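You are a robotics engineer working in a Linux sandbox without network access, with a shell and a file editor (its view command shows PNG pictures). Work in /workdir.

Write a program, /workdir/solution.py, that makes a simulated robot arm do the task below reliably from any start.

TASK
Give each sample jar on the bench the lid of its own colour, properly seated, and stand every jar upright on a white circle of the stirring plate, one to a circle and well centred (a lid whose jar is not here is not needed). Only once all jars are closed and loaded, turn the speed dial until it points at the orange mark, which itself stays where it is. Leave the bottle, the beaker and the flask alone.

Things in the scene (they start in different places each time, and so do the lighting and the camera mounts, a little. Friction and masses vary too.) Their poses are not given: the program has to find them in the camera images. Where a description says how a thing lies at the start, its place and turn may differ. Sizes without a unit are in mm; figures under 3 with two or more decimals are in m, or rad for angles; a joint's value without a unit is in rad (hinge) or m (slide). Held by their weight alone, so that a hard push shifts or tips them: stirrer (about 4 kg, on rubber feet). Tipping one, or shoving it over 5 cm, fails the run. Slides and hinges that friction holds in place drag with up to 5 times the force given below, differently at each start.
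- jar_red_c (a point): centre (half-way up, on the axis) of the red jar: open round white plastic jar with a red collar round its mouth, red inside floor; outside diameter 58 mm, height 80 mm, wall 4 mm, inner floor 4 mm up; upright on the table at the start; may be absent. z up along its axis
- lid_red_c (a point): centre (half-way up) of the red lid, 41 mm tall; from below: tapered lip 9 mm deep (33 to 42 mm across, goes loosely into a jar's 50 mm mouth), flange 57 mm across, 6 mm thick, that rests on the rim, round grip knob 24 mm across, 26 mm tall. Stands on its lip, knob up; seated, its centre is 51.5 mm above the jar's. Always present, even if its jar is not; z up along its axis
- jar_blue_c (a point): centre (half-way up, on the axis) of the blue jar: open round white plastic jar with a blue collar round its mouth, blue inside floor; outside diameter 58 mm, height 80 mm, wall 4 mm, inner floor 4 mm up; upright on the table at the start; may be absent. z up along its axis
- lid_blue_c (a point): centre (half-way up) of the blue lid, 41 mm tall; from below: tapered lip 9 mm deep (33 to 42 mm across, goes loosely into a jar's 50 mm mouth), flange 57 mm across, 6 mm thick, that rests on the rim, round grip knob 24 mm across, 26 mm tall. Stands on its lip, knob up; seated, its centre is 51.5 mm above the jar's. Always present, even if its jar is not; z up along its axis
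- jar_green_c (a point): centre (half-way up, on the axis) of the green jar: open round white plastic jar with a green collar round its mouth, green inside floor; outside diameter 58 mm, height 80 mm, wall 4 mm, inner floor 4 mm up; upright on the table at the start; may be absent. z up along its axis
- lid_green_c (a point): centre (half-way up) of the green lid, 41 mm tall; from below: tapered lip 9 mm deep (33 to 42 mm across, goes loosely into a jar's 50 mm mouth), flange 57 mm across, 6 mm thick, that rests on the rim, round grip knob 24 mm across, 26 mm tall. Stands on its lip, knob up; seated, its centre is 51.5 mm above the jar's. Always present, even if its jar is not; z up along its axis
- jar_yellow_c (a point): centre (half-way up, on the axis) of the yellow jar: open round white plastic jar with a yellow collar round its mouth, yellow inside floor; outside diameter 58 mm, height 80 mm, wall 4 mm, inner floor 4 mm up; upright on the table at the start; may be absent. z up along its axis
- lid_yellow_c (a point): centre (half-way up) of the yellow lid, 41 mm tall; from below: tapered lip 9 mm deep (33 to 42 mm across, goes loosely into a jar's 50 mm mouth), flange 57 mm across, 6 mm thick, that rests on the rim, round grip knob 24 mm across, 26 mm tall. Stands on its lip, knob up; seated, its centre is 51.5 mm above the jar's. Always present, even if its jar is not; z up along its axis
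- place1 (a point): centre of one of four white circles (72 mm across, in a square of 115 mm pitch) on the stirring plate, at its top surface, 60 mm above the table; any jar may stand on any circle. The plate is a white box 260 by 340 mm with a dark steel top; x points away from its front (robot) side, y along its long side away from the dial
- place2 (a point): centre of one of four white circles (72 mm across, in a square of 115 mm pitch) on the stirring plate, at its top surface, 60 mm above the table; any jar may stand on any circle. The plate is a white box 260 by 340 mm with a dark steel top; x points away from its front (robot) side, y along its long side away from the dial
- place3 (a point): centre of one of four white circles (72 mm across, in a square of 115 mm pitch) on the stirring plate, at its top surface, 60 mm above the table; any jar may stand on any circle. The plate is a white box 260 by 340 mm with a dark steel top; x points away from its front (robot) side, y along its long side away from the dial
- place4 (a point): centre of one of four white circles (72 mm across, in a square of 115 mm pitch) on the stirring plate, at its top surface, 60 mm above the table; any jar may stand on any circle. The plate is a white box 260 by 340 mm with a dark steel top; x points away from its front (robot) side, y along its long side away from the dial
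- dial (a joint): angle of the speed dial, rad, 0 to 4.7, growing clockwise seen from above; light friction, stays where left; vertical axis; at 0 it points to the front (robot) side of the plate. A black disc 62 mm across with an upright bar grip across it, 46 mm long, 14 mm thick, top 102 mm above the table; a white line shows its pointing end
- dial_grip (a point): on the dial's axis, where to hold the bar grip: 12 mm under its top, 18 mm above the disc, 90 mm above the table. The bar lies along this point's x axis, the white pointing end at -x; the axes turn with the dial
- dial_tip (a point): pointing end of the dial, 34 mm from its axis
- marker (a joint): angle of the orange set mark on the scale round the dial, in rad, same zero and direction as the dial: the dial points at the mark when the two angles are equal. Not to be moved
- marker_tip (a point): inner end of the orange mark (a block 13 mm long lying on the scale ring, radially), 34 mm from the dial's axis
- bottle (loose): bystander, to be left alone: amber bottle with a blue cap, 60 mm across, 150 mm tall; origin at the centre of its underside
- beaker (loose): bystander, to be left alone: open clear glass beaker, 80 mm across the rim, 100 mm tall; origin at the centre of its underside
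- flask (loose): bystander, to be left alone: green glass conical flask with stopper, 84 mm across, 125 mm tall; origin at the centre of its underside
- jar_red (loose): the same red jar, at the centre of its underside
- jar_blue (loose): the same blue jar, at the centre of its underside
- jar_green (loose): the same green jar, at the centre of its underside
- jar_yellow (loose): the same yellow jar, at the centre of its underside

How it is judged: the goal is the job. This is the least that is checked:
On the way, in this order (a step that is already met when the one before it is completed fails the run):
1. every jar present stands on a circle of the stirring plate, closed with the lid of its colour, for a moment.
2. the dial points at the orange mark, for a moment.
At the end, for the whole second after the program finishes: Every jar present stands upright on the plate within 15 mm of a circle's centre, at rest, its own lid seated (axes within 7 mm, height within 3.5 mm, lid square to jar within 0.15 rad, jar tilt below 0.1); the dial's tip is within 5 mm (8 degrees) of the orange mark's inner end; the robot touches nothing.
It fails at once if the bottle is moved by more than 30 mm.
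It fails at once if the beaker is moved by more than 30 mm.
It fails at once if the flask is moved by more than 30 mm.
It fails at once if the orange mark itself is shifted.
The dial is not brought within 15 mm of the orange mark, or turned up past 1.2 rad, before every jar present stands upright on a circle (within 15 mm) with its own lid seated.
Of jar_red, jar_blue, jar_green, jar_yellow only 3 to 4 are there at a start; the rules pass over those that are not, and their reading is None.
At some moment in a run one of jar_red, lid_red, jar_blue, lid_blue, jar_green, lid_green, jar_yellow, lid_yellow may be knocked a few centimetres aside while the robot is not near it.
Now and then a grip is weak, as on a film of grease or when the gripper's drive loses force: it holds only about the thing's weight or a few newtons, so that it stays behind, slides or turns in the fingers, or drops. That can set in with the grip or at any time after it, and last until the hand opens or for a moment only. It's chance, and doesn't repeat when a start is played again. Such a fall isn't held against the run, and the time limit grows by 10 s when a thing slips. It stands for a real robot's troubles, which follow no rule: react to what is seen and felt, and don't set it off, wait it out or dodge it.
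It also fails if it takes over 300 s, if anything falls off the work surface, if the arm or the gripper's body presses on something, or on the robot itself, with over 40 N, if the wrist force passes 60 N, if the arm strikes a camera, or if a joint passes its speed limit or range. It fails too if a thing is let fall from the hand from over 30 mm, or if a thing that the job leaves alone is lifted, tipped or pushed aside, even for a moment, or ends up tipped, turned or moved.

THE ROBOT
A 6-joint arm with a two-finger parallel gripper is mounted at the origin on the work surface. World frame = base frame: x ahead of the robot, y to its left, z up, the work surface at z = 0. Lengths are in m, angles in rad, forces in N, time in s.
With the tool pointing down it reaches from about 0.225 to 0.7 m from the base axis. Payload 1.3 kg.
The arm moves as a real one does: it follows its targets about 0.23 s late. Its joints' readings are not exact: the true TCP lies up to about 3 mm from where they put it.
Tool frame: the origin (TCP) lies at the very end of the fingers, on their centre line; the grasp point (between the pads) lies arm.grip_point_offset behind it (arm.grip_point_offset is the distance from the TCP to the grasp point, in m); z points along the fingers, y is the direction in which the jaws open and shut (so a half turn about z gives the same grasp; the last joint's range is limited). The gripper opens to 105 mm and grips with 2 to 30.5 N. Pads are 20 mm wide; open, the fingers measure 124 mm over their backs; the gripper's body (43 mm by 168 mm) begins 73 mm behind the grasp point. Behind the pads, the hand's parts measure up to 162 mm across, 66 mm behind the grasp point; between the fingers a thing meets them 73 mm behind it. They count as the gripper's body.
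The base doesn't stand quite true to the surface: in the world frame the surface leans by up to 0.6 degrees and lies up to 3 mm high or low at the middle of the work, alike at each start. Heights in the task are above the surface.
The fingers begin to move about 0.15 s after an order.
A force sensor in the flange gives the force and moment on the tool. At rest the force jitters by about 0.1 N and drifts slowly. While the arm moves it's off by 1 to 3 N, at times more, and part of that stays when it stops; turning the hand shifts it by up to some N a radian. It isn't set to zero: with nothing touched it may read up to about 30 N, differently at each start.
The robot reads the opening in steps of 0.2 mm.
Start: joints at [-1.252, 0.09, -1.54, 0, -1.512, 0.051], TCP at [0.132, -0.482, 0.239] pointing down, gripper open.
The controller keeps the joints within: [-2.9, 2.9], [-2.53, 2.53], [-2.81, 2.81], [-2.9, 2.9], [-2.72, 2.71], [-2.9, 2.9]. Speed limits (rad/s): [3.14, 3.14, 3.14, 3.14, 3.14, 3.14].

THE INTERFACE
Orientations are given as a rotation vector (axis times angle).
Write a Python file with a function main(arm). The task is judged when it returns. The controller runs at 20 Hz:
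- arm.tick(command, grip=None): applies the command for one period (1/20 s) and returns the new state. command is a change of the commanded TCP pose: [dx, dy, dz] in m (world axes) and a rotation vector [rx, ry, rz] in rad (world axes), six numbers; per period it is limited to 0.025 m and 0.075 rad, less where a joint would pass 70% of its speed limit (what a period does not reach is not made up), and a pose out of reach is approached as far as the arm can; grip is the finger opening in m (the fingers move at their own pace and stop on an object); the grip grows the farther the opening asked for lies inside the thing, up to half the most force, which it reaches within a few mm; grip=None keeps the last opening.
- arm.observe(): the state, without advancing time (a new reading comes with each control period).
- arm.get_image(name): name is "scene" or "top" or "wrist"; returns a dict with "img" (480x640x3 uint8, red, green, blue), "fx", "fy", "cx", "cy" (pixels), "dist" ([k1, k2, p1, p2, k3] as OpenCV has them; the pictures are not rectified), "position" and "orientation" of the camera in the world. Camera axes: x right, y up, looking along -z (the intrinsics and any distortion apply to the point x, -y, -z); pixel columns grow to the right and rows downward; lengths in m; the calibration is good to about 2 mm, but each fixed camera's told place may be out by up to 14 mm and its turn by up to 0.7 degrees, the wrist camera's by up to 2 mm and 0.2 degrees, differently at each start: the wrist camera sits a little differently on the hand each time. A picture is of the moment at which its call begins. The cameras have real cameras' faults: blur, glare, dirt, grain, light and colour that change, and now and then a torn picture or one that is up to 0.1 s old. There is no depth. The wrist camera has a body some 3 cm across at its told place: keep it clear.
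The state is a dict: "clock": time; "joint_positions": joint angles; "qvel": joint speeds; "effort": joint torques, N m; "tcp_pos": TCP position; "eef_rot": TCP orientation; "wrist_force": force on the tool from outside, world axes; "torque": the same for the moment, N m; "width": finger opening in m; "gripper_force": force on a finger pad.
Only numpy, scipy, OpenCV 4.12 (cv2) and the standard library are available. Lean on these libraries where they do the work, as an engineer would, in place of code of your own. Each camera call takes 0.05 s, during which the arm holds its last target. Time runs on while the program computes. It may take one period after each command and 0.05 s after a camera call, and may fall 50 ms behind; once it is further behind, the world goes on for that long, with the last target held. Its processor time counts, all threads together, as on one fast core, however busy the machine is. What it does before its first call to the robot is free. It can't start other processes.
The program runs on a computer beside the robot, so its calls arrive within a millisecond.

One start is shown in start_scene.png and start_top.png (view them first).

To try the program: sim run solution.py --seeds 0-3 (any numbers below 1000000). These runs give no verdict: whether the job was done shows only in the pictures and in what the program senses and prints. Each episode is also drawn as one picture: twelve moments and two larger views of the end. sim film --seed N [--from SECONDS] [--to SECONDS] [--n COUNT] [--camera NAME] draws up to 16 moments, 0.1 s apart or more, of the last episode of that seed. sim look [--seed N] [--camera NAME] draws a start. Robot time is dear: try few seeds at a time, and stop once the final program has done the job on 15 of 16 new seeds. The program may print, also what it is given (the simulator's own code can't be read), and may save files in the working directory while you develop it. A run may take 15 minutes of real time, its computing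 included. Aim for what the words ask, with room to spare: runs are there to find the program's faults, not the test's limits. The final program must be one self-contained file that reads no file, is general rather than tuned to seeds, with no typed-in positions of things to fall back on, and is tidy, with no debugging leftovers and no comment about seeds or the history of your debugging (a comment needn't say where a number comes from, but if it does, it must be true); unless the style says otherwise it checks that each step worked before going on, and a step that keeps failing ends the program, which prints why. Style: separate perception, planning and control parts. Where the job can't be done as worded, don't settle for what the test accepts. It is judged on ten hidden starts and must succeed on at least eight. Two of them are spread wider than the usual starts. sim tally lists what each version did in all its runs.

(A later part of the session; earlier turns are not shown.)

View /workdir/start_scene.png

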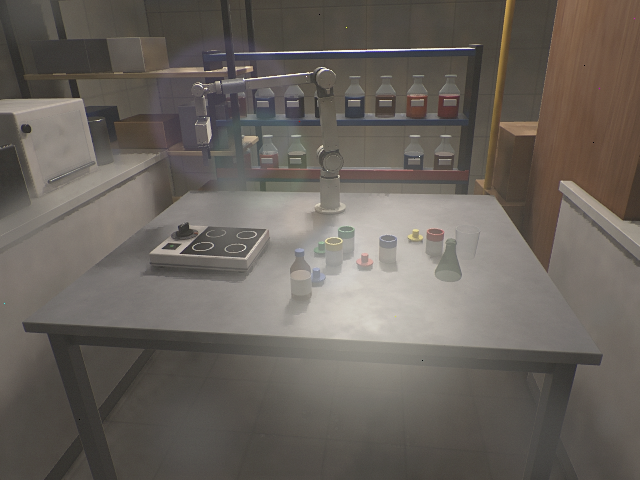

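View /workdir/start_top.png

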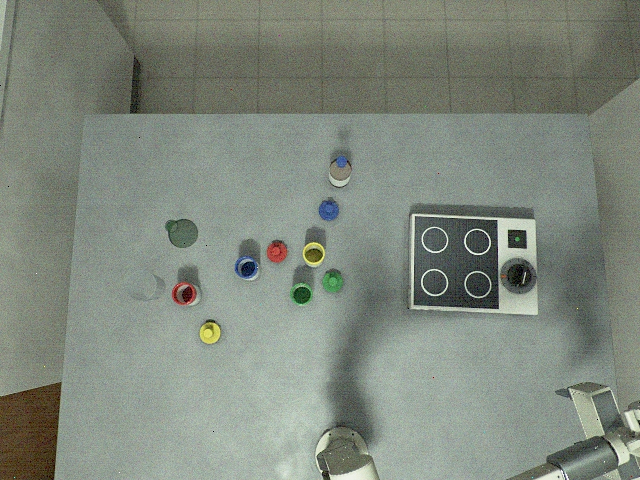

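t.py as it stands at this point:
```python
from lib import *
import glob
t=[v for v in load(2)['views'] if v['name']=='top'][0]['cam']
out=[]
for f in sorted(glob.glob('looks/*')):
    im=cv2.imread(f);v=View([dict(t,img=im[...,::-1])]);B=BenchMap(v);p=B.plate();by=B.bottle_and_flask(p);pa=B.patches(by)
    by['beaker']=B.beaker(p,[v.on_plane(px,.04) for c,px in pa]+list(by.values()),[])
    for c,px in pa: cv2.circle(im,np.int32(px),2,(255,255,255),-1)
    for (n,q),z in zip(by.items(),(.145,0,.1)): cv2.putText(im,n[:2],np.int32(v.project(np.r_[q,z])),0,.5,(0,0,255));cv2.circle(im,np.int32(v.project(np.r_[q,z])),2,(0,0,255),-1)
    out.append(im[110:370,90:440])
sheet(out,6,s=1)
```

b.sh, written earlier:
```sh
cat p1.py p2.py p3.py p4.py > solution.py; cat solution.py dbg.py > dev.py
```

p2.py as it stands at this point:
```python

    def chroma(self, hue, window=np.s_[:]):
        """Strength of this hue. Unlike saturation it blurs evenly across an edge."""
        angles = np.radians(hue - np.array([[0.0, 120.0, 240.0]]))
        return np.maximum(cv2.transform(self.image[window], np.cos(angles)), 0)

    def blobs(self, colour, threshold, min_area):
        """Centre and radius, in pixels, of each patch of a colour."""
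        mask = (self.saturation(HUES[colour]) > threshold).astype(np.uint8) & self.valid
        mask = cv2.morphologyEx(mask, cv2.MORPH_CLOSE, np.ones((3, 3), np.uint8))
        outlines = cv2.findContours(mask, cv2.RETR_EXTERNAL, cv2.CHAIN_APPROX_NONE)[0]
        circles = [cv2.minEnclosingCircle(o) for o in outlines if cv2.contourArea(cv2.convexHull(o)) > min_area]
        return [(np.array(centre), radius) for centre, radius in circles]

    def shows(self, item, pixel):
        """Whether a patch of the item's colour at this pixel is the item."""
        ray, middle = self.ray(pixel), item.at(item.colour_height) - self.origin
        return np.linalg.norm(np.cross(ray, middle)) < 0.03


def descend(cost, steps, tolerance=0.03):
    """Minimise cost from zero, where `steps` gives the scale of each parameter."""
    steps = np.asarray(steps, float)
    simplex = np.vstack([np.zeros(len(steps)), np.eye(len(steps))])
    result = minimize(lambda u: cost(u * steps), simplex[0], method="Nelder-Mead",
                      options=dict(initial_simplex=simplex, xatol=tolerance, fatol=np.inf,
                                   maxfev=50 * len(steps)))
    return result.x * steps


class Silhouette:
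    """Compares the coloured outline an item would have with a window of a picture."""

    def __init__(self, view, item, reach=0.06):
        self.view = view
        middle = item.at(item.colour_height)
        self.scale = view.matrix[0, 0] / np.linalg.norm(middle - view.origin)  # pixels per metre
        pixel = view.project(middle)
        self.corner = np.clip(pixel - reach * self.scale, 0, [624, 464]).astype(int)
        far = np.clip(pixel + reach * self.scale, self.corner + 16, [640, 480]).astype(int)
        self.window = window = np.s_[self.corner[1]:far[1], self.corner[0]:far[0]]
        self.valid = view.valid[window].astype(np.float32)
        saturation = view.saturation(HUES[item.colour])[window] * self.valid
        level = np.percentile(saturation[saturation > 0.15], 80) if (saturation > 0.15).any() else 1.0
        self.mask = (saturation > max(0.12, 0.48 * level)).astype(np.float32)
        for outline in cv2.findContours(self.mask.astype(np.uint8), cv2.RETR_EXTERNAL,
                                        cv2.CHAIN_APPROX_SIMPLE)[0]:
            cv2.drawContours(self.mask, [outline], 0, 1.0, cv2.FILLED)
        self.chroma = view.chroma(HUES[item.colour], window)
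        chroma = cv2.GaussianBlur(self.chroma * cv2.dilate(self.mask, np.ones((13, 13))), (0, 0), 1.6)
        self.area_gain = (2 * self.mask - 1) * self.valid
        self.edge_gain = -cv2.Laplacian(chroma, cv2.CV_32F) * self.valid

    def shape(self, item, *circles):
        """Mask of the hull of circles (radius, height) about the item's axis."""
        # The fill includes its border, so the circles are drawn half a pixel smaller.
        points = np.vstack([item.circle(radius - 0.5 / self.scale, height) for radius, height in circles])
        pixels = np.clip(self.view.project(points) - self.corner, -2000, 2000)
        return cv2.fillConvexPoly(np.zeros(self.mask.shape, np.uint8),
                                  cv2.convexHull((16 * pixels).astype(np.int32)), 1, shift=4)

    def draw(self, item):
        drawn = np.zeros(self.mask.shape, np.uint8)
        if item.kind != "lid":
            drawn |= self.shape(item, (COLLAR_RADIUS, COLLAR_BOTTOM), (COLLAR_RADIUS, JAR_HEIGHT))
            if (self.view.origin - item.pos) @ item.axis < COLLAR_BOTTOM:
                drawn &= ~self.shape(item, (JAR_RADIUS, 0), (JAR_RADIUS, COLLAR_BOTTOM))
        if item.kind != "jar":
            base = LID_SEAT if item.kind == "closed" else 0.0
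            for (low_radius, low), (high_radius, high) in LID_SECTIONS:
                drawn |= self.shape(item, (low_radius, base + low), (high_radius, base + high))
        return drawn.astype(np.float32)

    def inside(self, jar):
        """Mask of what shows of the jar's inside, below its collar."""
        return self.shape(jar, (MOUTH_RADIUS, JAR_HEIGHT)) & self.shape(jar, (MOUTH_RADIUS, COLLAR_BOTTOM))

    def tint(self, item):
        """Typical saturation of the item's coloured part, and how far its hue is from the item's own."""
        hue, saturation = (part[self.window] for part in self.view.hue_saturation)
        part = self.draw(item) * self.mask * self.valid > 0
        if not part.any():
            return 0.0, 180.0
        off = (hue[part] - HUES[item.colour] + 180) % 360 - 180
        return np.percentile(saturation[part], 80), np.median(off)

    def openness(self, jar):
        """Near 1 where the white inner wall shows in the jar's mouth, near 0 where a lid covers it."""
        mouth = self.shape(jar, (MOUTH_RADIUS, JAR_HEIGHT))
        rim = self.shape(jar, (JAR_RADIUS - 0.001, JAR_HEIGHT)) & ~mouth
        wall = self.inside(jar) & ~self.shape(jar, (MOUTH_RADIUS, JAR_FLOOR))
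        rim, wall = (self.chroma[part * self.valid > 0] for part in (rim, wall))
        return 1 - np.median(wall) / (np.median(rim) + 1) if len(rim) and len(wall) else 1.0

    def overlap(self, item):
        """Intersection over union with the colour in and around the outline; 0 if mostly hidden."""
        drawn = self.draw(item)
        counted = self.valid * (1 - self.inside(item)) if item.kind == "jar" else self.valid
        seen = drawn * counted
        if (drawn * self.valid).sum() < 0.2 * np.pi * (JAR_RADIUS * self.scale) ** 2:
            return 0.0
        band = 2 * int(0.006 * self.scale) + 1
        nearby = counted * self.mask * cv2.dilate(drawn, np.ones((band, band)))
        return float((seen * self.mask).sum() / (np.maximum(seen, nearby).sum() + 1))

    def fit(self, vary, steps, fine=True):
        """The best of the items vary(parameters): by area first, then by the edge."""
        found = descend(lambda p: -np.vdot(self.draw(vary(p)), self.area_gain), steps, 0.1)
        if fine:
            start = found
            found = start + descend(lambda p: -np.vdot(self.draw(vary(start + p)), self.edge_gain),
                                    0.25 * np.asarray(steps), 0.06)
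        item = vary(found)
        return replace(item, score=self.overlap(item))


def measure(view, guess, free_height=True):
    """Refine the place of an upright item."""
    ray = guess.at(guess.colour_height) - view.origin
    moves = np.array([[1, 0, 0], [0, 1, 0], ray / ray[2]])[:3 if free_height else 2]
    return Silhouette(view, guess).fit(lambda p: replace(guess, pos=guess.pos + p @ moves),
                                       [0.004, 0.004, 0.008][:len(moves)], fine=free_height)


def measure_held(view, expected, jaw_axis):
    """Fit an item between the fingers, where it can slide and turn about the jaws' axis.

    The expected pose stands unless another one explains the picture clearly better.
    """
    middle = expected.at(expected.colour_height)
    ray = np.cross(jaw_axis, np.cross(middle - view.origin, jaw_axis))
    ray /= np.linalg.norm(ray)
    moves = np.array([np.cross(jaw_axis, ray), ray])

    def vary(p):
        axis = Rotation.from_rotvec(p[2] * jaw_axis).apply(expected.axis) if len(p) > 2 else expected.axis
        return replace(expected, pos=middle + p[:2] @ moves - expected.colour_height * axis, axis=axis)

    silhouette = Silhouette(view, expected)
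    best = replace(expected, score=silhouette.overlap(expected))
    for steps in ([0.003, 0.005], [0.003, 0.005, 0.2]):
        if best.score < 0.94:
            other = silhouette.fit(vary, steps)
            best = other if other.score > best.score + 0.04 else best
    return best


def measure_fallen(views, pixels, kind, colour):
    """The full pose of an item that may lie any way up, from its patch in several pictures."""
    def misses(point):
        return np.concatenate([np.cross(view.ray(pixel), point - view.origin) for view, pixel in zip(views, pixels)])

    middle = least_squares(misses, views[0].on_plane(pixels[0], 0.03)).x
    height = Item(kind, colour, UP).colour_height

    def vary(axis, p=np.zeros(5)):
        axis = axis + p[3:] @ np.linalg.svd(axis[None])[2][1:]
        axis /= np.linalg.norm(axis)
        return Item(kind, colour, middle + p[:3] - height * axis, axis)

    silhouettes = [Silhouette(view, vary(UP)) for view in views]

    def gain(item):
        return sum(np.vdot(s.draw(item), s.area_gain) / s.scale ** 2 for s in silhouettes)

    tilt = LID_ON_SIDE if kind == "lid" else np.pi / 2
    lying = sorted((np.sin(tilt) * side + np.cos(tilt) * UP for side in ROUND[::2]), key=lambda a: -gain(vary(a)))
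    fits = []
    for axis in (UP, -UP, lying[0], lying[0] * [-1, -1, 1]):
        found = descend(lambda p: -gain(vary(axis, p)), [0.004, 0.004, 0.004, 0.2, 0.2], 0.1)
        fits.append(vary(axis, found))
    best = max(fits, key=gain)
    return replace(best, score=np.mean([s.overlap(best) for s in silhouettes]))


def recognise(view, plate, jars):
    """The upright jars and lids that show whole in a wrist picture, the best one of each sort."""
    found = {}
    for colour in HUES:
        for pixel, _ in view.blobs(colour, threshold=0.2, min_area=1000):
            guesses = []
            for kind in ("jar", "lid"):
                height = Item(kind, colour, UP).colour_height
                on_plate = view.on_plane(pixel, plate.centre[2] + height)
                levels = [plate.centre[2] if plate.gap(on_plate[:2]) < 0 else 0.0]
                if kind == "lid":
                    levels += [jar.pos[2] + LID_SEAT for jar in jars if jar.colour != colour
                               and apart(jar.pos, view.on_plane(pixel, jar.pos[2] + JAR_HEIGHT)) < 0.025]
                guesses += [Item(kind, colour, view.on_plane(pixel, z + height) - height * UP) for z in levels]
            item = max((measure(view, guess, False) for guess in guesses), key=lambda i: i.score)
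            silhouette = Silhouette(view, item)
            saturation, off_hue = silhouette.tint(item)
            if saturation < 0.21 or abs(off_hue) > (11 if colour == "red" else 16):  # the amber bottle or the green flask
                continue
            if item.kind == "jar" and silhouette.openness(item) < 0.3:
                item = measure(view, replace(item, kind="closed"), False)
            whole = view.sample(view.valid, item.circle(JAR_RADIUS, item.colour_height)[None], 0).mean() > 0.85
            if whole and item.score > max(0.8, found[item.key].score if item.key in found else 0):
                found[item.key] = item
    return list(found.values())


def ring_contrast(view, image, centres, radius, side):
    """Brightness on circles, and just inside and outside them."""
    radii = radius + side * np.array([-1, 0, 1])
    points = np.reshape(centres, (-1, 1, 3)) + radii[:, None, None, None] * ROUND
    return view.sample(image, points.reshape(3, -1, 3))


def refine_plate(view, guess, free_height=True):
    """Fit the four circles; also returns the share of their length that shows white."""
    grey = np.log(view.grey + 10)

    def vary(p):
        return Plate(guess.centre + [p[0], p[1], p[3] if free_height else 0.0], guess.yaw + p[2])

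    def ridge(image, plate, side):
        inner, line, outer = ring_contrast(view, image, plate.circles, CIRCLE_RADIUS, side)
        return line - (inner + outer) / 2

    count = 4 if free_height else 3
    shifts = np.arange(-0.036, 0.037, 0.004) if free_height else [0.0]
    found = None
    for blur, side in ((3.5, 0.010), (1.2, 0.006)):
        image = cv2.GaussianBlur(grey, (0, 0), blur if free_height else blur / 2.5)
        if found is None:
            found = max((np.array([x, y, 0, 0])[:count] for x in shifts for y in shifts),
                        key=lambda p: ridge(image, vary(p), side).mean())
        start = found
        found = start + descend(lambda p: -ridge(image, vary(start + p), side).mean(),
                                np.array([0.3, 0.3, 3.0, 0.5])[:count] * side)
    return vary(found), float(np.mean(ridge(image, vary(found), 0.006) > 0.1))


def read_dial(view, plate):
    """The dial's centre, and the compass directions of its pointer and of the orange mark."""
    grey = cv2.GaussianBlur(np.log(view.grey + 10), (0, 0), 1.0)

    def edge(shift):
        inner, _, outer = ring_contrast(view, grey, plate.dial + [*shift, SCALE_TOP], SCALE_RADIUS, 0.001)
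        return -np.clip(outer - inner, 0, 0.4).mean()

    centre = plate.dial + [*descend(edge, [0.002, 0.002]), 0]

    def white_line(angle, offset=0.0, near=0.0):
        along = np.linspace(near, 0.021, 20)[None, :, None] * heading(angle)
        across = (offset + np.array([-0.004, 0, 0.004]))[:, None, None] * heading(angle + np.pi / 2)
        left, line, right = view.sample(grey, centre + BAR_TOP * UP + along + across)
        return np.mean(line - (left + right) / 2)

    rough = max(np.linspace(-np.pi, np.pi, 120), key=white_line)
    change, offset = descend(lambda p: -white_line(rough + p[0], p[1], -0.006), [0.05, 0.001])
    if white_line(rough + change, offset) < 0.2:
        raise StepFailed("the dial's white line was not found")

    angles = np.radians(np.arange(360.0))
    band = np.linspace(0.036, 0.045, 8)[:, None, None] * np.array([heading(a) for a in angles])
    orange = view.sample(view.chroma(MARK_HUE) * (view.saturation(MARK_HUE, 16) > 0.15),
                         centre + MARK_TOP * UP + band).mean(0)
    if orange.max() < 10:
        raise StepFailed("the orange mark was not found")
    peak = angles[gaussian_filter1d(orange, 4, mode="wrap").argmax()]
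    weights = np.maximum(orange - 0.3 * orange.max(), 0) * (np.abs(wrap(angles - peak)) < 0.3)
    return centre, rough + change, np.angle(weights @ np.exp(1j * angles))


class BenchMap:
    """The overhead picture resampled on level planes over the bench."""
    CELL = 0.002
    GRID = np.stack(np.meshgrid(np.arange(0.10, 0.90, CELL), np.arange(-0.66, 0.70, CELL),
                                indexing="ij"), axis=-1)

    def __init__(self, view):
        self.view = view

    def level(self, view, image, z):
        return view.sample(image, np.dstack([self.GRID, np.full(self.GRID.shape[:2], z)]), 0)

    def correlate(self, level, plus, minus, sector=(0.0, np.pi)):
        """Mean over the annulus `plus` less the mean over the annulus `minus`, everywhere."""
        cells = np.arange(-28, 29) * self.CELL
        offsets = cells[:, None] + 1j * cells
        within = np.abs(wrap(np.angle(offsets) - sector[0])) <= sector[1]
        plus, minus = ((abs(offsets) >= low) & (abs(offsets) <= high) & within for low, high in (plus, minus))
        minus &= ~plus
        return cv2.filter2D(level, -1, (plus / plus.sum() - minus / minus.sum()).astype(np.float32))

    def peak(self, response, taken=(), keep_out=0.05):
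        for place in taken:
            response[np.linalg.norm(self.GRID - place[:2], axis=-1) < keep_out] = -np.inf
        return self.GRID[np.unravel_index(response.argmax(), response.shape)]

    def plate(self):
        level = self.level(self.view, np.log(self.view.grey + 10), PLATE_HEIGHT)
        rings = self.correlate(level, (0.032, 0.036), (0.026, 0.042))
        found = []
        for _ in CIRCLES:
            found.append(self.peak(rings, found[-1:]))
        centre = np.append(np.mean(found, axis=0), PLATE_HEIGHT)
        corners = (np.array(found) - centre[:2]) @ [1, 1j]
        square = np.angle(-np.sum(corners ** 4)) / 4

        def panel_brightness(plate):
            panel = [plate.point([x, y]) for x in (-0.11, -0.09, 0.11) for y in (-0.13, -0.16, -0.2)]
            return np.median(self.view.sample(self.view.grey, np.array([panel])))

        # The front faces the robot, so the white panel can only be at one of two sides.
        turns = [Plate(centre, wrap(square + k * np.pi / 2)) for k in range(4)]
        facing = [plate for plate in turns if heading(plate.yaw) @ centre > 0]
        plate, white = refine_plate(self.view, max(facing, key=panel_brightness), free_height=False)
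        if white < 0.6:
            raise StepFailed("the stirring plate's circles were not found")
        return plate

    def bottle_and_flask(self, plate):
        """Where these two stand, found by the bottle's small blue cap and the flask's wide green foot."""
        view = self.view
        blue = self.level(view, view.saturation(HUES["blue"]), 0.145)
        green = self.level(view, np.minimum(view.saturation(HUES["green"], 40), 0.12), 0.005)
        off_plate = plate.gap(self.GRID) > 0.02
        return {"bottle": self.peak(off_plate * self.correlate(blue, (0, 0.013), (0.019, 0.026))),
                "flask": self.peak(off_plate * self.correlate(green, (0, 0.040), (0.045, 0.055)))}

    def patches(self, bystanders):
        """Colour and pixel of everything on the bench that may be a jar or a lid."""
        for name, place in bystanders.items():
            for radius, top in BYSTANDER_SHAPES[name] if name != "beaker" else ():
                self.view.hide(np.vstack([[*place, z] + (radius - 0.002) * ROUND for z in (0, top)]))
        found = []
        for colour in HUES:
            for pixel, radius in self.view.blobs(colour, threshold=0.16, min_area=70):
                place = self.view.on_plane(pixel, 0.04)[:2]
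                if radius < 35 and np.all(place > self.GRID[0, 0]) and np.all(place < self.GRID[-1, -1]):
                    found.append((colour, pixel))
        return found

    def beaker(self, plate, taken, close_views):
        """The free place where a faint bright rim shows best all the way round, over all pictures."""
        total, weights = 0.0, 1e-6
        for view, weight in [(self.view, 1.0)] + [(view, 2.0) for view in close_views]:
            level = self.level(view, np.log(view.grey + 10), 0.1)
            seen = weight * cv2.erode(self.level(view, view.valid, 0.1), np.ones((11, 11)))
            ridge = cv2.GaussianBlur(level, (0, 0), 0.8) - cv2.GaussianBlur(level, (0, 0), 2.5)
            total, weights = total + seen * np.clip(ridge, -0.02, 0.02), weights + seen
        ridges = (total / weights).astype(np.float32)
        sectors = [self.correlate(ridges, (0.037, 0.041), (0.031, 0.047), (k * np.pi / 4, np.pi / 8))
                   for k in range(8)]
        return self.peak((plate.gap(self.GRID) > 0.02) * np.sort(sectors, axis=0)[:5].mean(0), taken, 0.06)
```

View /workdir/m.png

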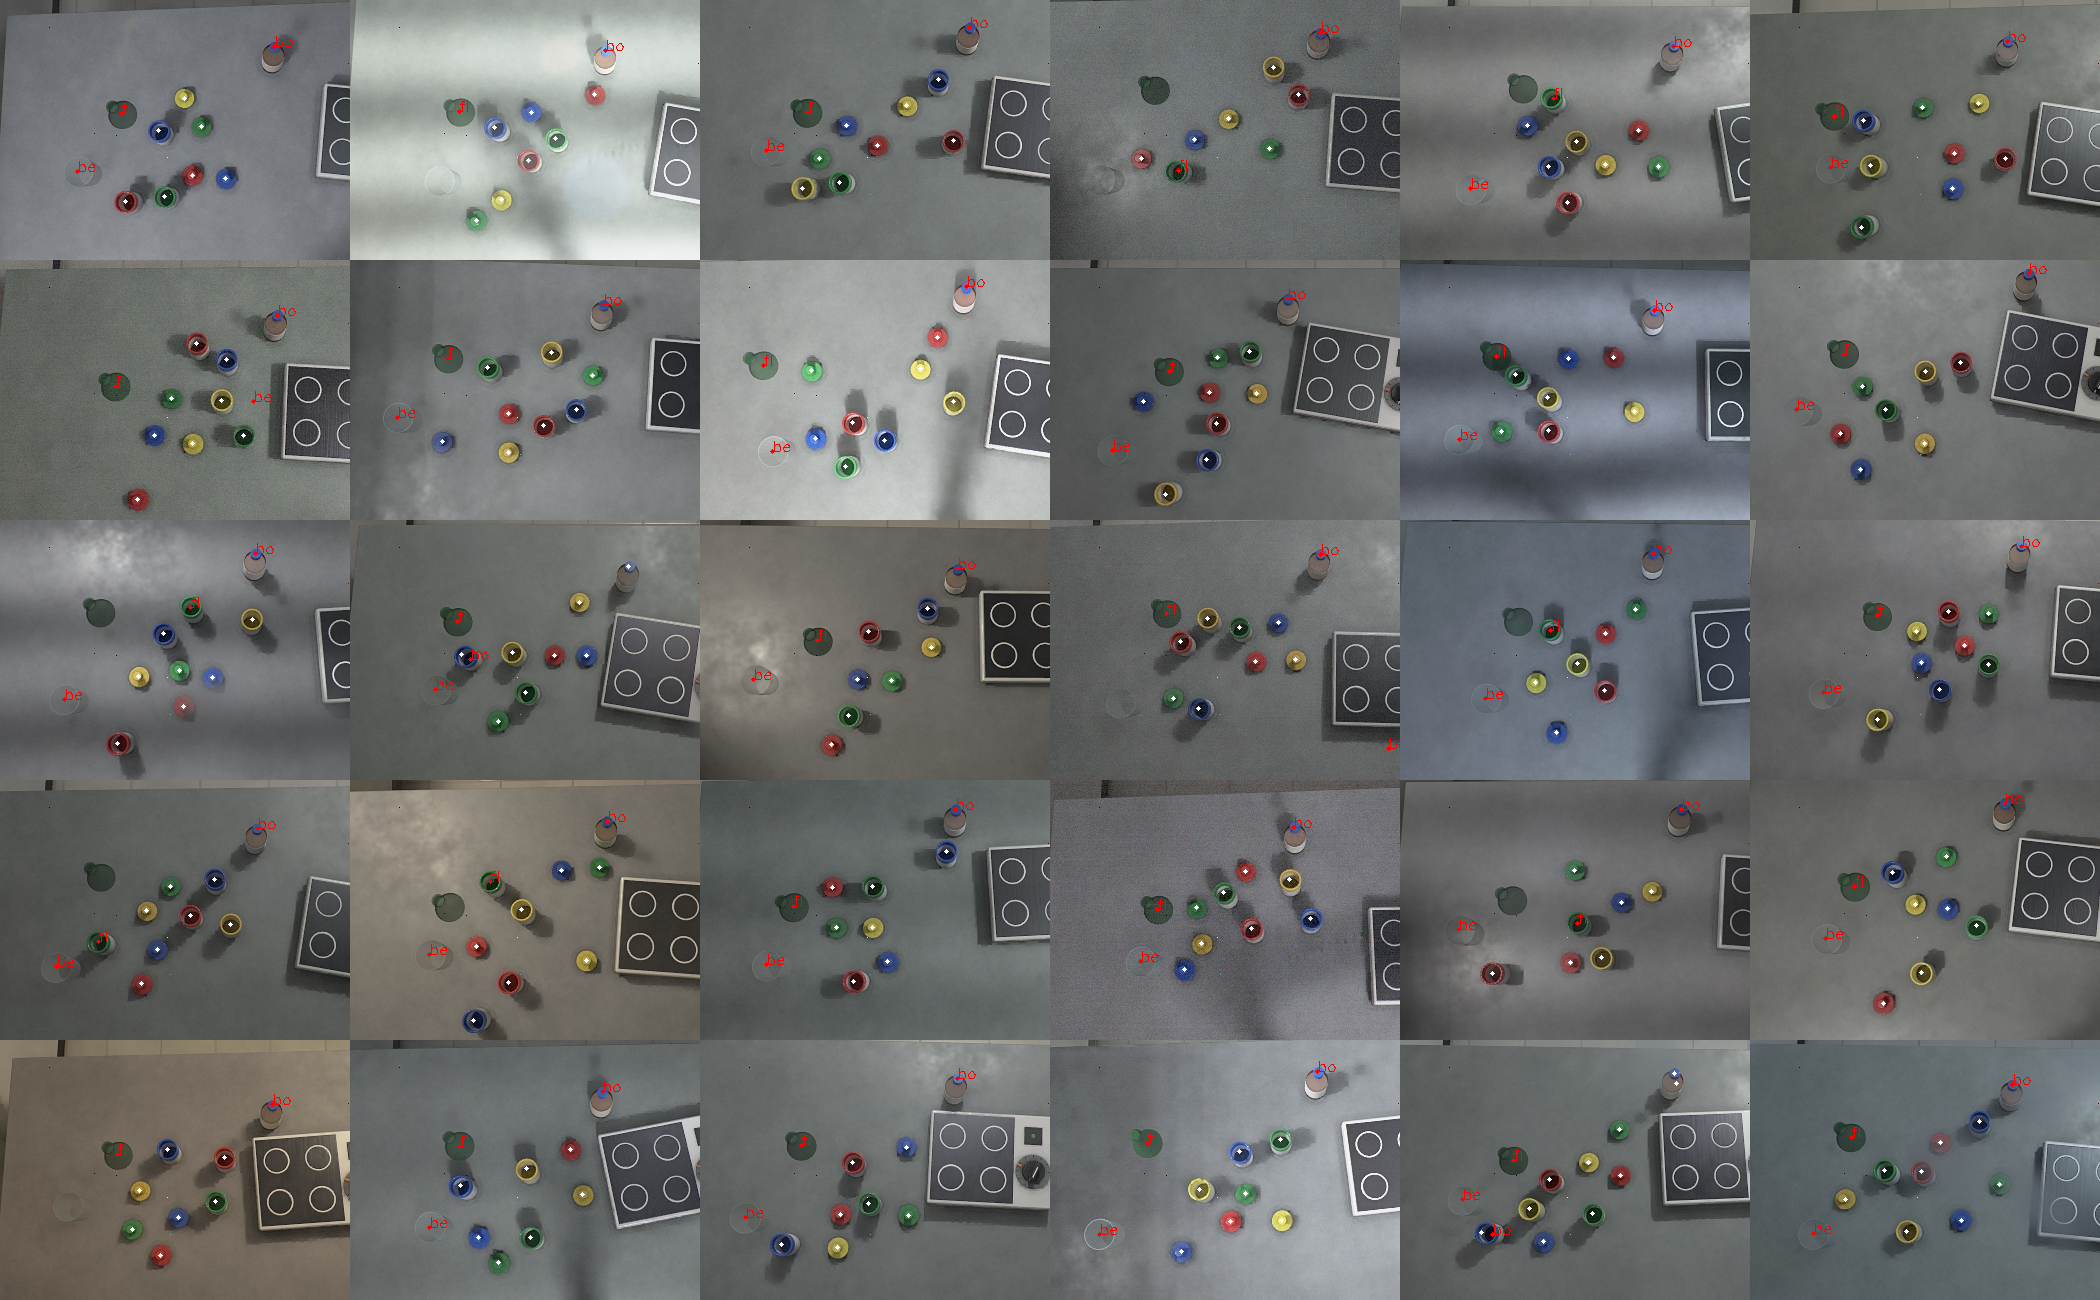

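```bash
cd /workdir; cat > ed.py <<'E'
def sub(s,a,b):
    assert a in s,a
    return s.replace(a,b)
def cut(s,a,b,new):
    i=s.index(a); j=s.index(b,i) if b else len(s)
    return s[:i]+new+s[j:]
E
python3 - <<'E'
from ed import *
s=open('p2.py').read()
s=sub(s,"    def peak(",'''    def all_round(self, level, plus, minus, weakest):
        """The same for the weakest few of eight sectors, so that only a whole ring scores."""
        sectors = [self.correlate(level, plus, minus, (k * np.pi / 4, np.pi / 8)) for k in range(8)]
        return np.sort(sectors, axis=0)[:weakest].mean(0)

    def peak(''')
s=sub(s,"self.correlate(blue, (0, 0.013), (0.019, 0.026))","self.all_round(blue, (0.004, 0.013), (0.019, 0.026), 2)")
s=sub(s,"self.correlate(green, (0, 0.040), (0.045, 0.055))","self.all_round(green, (0.033, 0.040), (0.046, 0.054), 6)")
s=cut(s,"        ridges = (total",None,'''        rims = self.all_round((total / weights).astype(np.float32), (0.037, 0.041), (0.031, 0.047), 5)
        return self.peak((plate.gap(self.GRID) > 0.02) * rims, taken, 0.06)
''')
open('p2.py','w').write(s)
E
sh b.sh; python3 t.py
```

View /workdir/m.png

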